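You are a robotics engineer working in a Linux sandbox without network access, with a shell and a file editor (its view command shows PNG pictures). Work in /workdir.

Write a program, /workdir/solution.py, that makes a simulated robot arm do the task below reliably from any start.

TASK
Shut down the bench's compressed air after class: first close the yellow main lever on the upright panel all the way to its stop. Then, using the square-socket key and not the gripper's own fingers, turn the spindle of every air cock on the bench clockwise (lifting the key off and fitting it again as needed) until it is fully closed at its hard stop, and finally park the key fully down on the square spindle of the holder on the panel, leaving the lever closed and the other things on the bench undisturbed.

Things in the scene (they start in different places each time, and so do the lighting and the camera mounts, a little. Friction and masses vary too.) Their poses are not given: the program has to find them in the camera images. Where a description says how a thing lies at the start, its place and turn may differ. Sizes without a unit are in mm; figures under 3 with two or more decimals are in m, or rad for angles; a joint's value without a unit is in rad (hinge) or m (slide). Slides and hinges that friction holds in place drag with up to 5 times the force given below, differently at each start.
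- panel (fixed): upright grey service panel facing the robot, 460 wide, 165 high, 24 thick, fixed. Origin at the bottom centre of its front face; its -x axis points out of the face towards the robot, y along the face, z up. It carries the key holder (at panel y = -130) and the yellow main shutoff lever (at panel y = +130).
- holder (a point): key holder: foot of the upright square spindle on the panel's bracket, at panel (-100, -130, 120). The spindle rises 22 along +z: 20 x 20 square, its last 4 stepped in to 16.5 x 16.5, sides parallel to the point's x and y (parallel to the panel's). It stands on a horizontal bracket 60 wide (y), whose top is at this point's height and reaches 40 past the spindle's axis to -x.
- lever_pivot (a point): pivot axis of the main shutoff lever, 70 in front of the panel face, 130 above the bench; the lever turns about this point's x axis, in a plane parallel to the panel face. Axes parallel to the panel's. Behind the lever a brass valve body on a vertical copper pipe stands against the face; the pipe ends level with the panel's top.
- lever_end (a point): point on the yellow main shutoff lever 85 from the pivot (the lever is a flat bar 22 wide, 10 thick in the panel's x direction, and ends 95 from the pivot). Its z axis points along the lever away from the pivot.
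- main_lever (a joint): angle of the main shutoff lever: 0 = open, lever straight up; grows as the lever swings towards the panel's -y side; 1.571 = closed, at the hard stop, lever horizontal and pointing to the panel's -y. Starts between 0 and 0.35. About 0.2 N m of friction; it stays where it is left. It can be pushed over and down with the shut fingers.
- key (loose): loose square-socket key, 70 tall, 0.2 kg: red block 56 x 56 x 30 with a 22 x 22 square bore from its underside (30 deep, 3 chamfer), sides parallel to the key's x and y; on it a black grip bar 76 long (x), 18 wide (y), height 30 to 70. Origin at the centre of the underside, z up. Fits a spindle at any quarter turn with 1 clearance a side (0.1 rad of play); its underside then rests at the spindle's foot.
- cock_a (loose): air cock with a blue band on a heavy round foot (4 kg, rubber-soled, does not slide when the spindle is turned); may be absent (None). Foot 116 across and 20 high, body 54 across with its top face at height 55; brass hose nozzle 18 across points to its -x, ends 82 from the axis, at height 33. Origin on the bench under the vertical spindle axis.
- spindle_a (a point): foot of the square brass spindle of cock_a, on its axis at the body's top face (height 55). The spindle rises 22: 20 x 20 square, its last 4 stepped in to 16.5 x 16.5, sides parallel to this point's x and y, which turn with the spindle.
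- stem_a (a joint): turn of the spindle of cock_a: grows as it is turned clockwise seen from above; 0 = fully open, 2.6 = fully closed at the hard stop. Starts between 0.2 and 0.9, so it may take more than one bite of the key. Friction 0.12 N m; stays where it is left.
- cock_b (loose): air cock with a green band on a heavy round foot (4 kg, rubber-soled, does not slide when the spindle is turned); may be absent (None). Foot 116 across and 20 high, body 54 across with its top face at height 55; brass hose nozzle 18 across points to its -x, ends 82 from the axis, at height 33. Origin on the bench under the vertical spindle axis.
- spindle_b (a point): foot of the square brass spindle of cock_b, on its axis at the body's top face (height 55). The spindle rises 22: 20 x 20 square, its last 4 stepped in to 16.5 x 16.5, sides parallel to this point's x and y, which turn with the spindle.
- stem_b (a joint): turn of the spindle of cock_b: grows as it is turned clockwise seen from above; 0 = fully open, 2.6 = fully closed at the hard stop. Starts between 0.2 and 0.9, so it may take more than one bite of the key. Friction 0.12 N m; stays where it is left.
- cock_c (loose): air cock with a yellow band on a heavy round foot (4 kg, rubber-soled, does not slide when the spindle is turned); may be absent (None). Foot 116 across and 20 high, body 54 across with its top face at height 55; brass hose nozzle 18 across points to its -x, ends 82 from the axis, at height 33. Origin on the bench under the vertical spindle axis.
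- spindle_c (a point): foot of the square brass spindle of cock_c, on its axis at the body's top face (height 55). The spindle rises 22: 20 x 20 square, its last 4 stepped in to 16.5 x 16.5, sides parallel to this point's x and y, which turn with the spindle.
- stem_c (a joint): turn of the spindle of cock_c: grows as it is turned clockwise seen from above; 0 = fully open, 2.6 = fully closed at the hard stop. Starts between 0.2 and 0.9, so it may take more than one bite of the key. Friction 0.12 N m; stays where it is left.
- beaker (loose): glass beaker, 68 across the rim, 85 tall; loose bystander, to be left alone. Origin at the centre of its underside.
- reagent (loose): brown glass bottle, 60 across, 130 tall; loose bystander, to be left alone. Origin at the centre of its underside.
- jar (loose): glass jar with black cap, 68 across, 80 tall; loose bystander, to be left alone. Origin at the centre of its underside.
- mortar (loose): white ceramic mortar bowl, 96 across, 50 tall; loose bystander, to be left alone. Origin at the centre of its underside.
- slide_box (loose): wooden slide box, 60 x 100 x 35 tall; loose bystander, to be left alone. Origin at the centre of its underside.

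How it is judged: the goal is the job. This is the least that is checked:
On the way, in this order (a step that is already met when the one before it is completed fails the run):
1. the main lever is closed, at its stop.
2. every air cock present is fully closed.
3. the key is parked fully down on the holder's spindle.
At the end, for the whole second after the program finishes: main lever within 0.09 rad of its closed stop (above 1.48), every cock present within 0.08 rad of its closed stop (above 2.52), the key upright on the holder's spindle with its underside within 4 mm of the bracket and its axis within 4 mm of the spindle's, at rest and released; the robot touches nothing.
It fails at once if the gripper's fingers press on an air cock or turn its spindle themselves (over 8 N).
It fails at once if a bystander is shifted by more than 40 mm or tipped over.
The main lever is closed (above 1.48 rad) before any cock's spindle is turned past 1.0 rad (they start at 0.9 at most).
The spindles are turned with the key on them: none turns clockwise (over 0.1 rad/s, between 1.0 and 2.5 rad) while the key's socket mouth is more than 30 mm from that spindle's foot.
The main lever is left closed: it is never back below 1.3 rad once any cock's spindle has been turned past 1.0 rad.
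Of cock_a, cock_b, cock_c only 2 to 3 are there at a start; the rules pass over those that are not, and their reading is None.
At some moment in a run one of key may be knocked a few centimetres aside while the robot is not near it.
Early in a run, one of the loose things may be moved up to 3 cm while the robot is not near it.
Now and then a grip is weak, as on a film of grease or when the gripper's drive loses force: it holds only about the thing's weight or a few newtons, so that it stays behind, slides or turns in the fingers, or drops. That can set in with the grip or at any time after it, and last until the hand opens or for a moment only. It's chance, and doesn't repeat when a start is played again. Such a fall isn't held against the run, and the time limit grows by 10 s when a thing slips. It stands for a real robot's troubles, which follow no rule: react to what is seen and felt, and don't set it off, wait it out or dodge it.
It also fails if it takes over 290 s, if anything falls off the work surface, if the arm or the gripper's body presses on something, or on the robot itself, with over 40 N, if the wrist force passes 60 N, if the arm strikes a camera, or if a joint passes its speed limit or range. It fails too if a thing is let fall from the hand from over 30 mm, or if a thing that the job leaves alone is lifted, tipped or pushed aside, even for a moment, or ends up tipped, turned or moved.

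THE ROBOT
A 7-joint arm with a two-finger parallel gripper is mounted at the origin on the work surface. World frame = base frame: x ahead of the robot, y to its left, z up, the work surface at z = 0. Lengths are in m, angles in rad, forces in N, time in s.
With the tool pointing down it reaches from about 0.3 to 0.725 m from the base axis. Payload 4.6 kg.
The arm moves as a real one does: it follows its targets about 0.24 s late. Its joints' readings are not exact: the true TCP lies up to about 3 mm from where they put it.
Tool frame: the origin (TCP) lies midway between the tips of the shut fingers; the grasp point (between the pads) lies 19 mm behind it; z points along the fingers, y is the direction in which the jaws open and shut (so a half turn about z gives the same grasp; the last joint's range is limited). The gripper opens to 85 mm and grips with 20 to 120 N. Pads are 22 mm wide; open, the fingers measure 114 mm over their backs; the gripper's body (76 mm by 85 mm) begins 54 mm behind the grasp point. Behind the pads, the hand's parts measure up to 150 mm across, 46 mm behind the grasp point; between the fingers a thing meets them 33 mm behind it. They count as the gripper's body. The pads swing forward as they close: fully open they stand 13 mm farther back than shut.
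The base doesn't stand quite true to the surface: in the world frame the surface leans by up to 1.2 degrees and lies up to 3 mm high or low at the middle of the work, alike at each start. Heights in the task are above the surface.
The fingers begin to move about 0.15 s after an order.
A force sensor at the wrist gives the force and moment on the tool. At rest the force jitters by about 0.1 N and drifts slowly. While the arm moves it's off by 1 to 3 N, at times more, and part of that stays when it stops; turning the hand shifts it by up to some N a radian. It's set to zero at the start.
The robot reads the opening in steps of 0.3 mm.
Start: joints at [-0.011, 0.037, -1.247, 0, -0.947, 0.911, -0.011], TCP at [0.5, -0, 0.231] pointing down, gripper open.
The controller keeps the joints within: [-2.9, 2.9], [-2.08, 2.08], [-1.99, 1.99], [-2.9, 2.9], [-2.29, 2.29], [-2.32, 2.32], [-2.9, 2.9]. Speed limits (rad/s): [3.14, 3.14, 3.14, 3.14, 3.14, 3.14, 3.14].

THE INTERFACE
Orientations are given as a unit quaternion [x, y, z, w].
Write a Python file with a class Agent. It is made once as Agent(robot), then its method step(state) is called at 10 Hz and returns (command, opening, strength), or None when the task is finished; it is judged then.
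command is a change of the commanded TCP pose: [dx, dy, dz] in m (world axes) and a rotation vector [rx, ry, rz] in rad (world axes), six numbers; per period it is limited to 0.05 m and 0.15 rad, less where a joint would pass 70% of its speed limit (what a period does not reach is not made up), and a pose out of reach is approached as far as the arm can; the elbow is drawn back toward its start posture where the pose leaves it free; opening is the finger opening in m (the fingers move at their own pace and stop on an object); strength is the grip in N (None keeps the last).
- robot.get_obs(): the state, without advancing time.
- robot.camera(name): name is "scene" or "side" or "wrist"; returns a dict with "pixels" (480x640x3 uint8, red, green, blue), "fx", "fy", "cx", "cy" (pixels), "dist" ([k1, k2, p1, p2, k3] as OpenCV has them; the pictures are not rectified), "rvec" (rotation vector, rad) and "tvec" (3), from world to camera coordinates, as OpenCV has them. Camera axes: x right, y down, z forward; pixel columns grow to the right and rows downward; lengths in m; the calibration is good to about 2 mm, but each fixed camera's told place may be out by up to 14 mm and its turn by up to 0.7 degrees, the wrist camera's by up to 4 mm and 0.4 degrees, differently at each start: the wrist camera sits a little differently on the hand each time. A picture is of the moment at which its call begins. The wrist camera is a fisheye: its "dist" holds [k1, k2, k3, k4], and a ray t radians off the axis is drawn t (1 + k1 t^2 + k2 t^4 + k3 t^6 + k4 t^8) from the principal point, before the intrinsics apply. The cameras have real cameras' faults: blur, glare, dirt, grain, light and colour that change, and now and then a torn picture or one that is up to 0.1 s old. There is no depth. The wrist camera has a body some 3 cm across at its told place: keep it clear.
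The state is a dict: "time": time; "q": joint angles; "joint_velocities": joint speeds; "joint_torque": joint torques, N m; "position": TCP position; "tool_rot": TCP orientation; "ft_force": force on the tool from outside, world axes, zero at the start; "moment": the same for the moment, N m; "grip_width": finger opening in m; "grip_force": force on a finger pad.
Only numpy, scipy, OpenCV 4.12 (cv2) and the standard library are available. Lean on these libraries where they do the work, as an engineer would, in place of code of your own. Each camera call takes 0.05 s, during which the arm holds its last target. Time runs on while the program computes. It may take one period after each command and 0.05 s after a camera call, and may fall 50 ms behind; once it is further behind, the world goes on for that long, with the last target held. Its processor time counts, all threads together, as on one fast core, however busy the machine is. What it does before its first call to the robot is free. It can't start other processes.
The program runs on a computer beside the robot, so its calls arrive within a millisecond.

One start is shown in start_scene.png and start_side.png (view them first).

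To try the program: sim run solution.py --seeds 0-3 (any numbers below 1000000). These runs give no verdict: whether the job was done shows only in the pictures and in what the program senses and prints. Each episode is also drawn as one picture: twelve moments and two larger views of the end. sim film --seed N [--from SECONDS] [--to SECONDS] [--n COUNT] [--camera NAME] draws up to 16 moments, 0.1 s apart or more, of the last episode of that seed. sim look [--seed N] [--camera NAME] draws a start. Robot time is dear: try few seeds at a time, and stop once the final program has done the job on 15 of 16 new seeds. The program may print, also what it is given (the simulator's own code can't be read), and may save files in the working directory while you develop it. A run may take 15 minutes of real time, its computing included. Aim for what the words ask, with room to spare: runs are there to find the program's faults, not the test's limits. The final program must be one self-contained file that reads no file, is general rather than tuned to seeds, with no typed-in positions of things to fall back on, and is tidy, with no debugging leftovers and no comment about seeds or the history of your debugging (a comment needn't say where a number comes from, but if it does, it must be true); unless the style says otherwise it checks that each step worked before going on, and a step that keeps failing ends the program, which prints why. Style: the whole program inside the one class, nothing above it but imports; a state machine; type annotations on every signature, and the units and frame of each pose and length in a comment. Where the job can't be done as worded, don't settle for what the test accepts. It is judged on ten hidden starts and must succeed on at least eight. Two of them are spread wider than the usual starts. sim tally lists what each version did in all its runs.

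View /workdir/start_scene.png

View /workdir/start_side.png

```bash
cd /workdir; ls -la; sim --help; sim run --help; sim look --help; sim film --help; nproc; python3 -V
```

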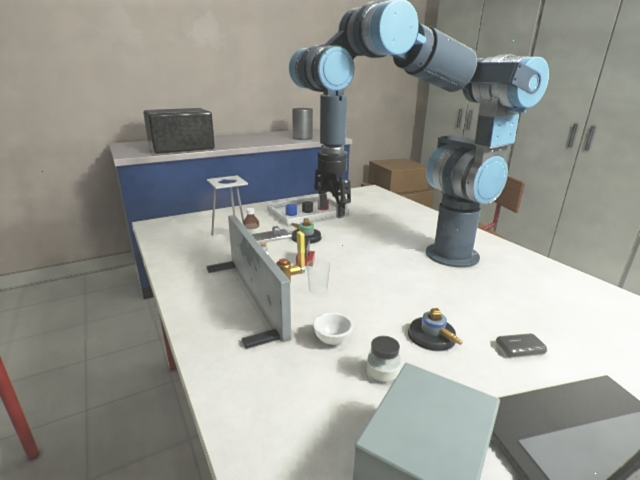

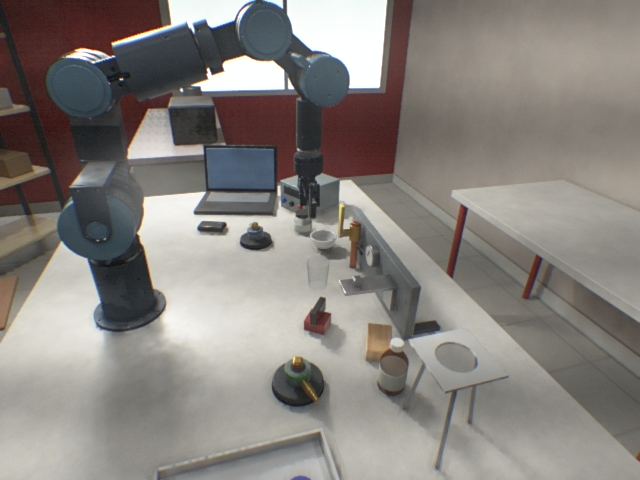

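```text
total 688
drwxr-xr-x  3 agent agent   4096 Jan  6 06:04 .
drwxr-xr-x 23 root  root    4096 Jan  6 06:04 ..
drwxr-xr-x  2 agent agent   4096 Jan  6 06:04 pics
-rw-r--r--  1 agent agent 307333 Jan  1  1970 start_scene.png
-rw-r--r--  1 agent agent 378076 Jan  1  1970 start_side.png
usage: sim [-h] {run,look,film,tally} ...

positional arguments:
  {run,look,film,tally}

options:
  -h, --help            show this help message and exit
usage: sim run [-h] [--seeds SEEDS] [--film] program

positional arguments:
  program

options:
  -h, --help     show this help message and exit
  --seeds SEEDS
  --film
usage: sim look [-h] [--seed SEED] [--camera CAMERA]

options:
  -h, --help       show this help message and exit
  --seed SEED
  --camera CAMERA
usage: sim film [-h] [--seed SEED] [--from START] [--to STOP] [--n N]
                [--camera CAMERA]

options:
  -h, --help       show this help message and exit
  --seed SEED
  --from START
  --to STOP
  --n N
  --camera CAMERA
4
Python 3.13.15
```

```bash
cd /workdir; ls pics; for s in 0 1 2 3 4 5; do for c in scene side wrist; do sim look --seed $s --camera $c; done; done; ls pics; sim tally; python3 -c "import matplotlib; print(1)"; pip list 2>/dev/null
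```

```text
picture: /workdir/pics/look_1.png
picture: /workdir/pics/look_2.png
picture: /workdir/pics/look_3.png
picture: /workdir/pics/look_4.png
picture: /workdir/pics/look_5.png
picture: /workdir/pics/look_6.png
picture: /workdir/pics/look_7.png
picture: /workdir/pics/look_8.png
picture: /workdir/pics/look_9.png
picture: /workdir/pics/look_10.png
picture: /workdir/pics/look_11.png
picture: /workdir/pics/look_12.png
picture: /workdir/pics/look_13.png
picture: /workdir/pics/look_14.png
picture: /workdir/pics/look_15.png
picture: /workdir/pics/look_16.png
picture: /workdir/pics/look_17.png
picture: /workdir/pics/look_18.png
look_1.png
look_10.png
look_11.png
look_12.png
look_13.png
look_14.png
look_15.png
look_16.png
look_17.png
look_18.png
look_2.png
look_3.png
look_4.png
look_5.png
look_6.png
look_7.png
look_8.png
look_9.png
no runs yet
Traceback (most recent call last):
  File "<string>", line 1, in <module>
    import matplotlib; print(1)
    ^^^^^^^^^^^^^^^^^
ModuleNotFoundError: No module named 'matplotlib'
```

```bash
cd /workdir; python3 -c "
import cv2,numpy as np
for k in range(2):
  rows=[np.hstack([cv2.imread(f'pics/look_{9*k+3*r+c+1}.png') for c in range(3)]) for r in range(3)]
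  cv2.imwrite(f'm{k}.png',np.vstack(rows))
"
```

View /workdir/m0.png

View /workdir/m1.png

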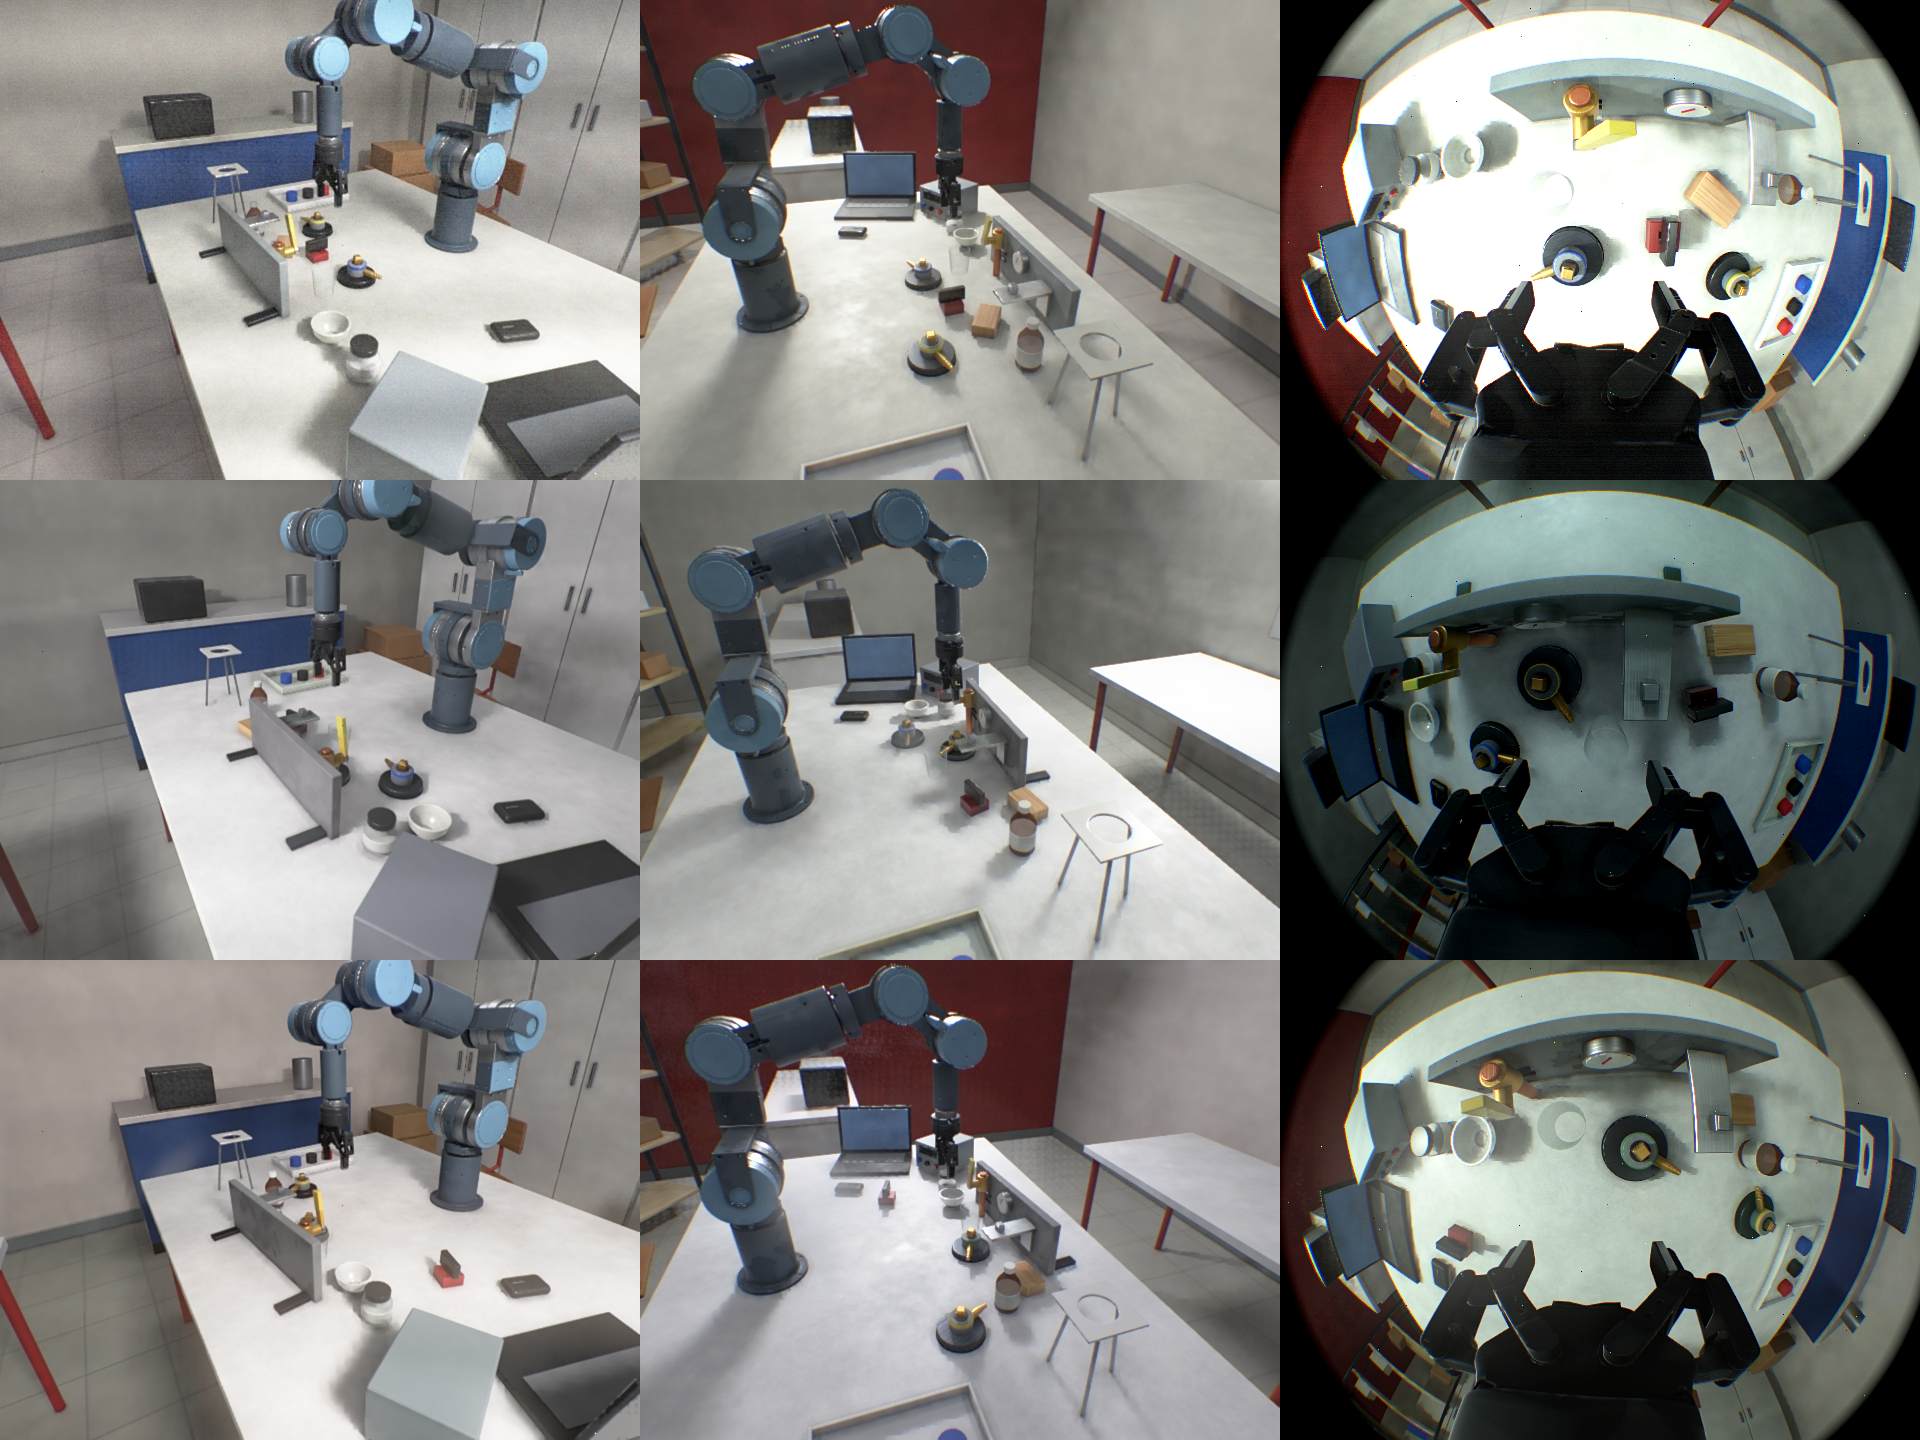

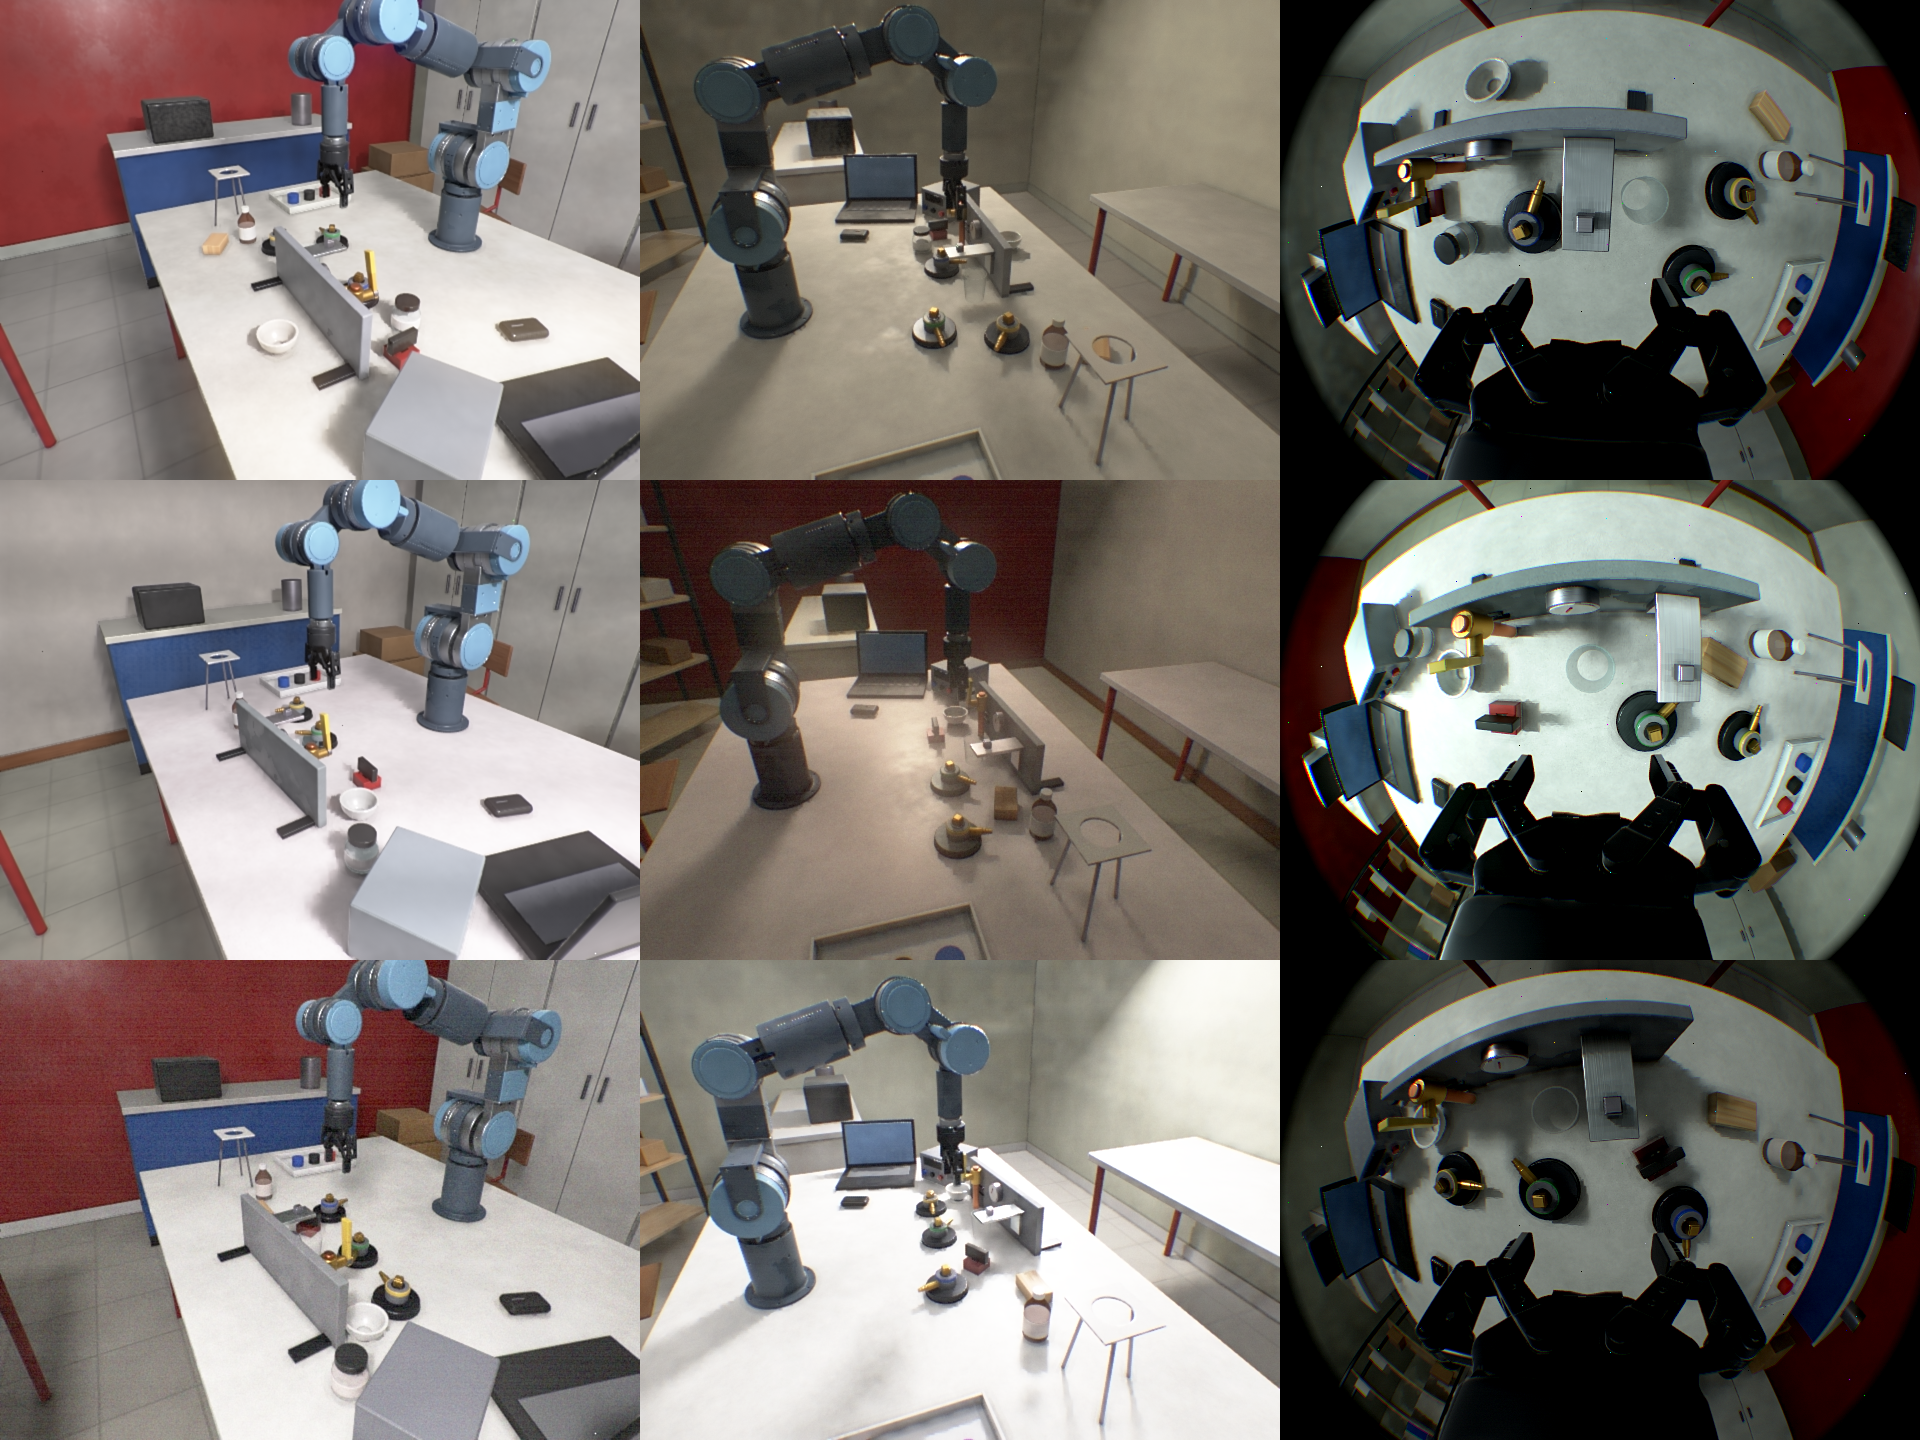

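```bash
mkdir -p /workdir/dev /workdir/data; cd /workdir; cat > dev/collect.py <<'E'
import numpy as np, pickle, time
from scipy.spatial.transform import Rotation as R
class Agent:
    def __init__(s, robot):
        s.r=robot; s.g=None; s.log=[]; s.shots=[]; s.op=0.085
    def shot(s,n='wrist'):
        o=s.r.get_obs(); c=s.r.camera(n); c['name']=n; c['obs']=o; s.shots.append(c)
    def move(s,p,yaw):
        p=np.array(p); p0=s.p.copy(); y0=s.yaw
        n=int(np.ceil(max(np.linalg.norm(p-p0)/0.02,abs(yaw-y0)/0.08,4)))+2
        for i in range(1,n+1):
            u=0.5-0.5*np.cos(np.pi*i/n)
            q=p0+(p-p0)*u; y=y0+(yaw-y0)*u
            d=np.r_[q-s.p,0,0,y-s.yaw]; s.p=q; s.yaw=y
            yield d
        for i in range(8): yield np.zeros(6)
    def run(s):
        s.p=np.array(s.st['position']); s.yaw=0
        s.shot('scene'); s.shot('side'); s.shot()
        for p,y in [((0.5,0,0.32),0),((0.38,0.22,0.30),0.5),((0.36,0,0.30),0),((0.38,-0.22,0.30),-0.5),((0.5,-0.15,0.30),1.57),((0.5,0.15,0.30),-1.57)]:
            yield from s.move(p,y); s.shot()
            print(p,y,np.round(s.st['position'],4),np.round(s.st['q'],2),np.round(s.st['ft_force'],2),np.round(s.st['moment'],3))
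        s.op=0.0
        for i in range(15): yield np.zeros(6)
        s.shot()
        pickle.dump((s.shots,s.log),open('/workdir/data/c_%d.pkl'%(time.time()*10),'wb'))
    def step(s,st):
        s.st=st
        if s.g is None: s.g=s.run(); print(st)
        d=next(s.g,None)
        if d is None: return None
        s.log.append((st,s.p.copy(),s.yaw))
        return d,s.op,40
E
time sim run dev/collect.py --seeds 3; ls data
```

```text
seed 3: ran (20.1 s)
  peaks (forces smoothed over 0.04 s; joint_speed as a share of its limit): {'wrist_N': 0.57, 'joint_speed': 0.44}
  printed:
    {'time': 0.0, 'q': array([-1.13020304e-02,  3.71221367e-02, -1.24721283e+00,  5.83823915e-05,
           -9.47180577e-01,  9.10696510e-01, -1.12975441e-02]), 'joint_velocities': array([ 1.01002898e-04, -4.80566424e-04, -9.73937827e-04, -1.63933658e-04,
           -2.87370234e-04, -1.81149884e-03,  5.60572747e-05]), 'joint_torque': array([ 5.34900922e-01, -5.61534439e+01,  4.82988020e+01, -2.40499557e+00,
            5.26204907e+00,  2.97173116e-02,  4.75110356e-03]), 'position': array([4.99810985e-01, 1.84369323e-05, 2.31046316e-01]), 'tool_rot': array([ 9.99999952e-01, -1.09352399e-05, -3.09362479e-04, -3.14915087e-05]), 'ft_force': array([0., 0., 0.]), 'moment': array([-0.0041018 , -0.00570225, -0.00871973]), 'grip_force': 0.0, 'grip_width': 0.085412}
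    (0.5, 0, 0.32) 0 [0.5001 0.     0.3201] [-0.01  0.08 -1.02  0.   -0.94  1.1  -0.01] [-0.14 -0.26 -0.47] [-0.008  0.016 -0.003]
    (0.38, 0.22, 0.3) 0.5 [0.3802 0.2199 0.3002] [ 0.51 -0.12 -1.23  0.   -1.04  0.98  0.01] [-0.38  0.01 -0.52] [-0.     0.022  0.003]
    (0.36, 0, 0.3) 0 [3.601e-01 1.000e-04 3.002e-01] [-0.02 -0.34 -1.4   0.   -1.18  0.91 -0.02] [-0.01  0.05 -0.33] [-0.011 -0.006  0.004]
    (0.38, -0.22, 0.3) -0.5 [ 0.3802 -0.22    0.3002] [-0.54 -0.11 -1.23 -0.   -1.05  0.98 -0.04] [-0.1  -0.48 -0.6 ] [0.006 0.009 0.007]
    (0.5, -0.15, 0.3) 1.57 [ 0.5002 -0.1501  0.3003] [-0.3   0.14 -1.01 -0.   -0.9   1.09 -1.87] [-0.91 -0.22 -0.6 ] [0.006 0.019 0.012]
    (0.5, 0.15, 0.3) -1.57 [0.5002 0.15   0.3002] [ 0.28  0.14 -1.01  0.   -0.9   1.09  1.85] [-0.31 -0.72 -0.54] [-0.01   0.012  0.017]
seed 3 drawn, picture: /workdir/pics/film_1_3.png
1 run
c_17992155969.pkl

real	0m17.224s
user	0m0.026s
sys	0m0.012s
```

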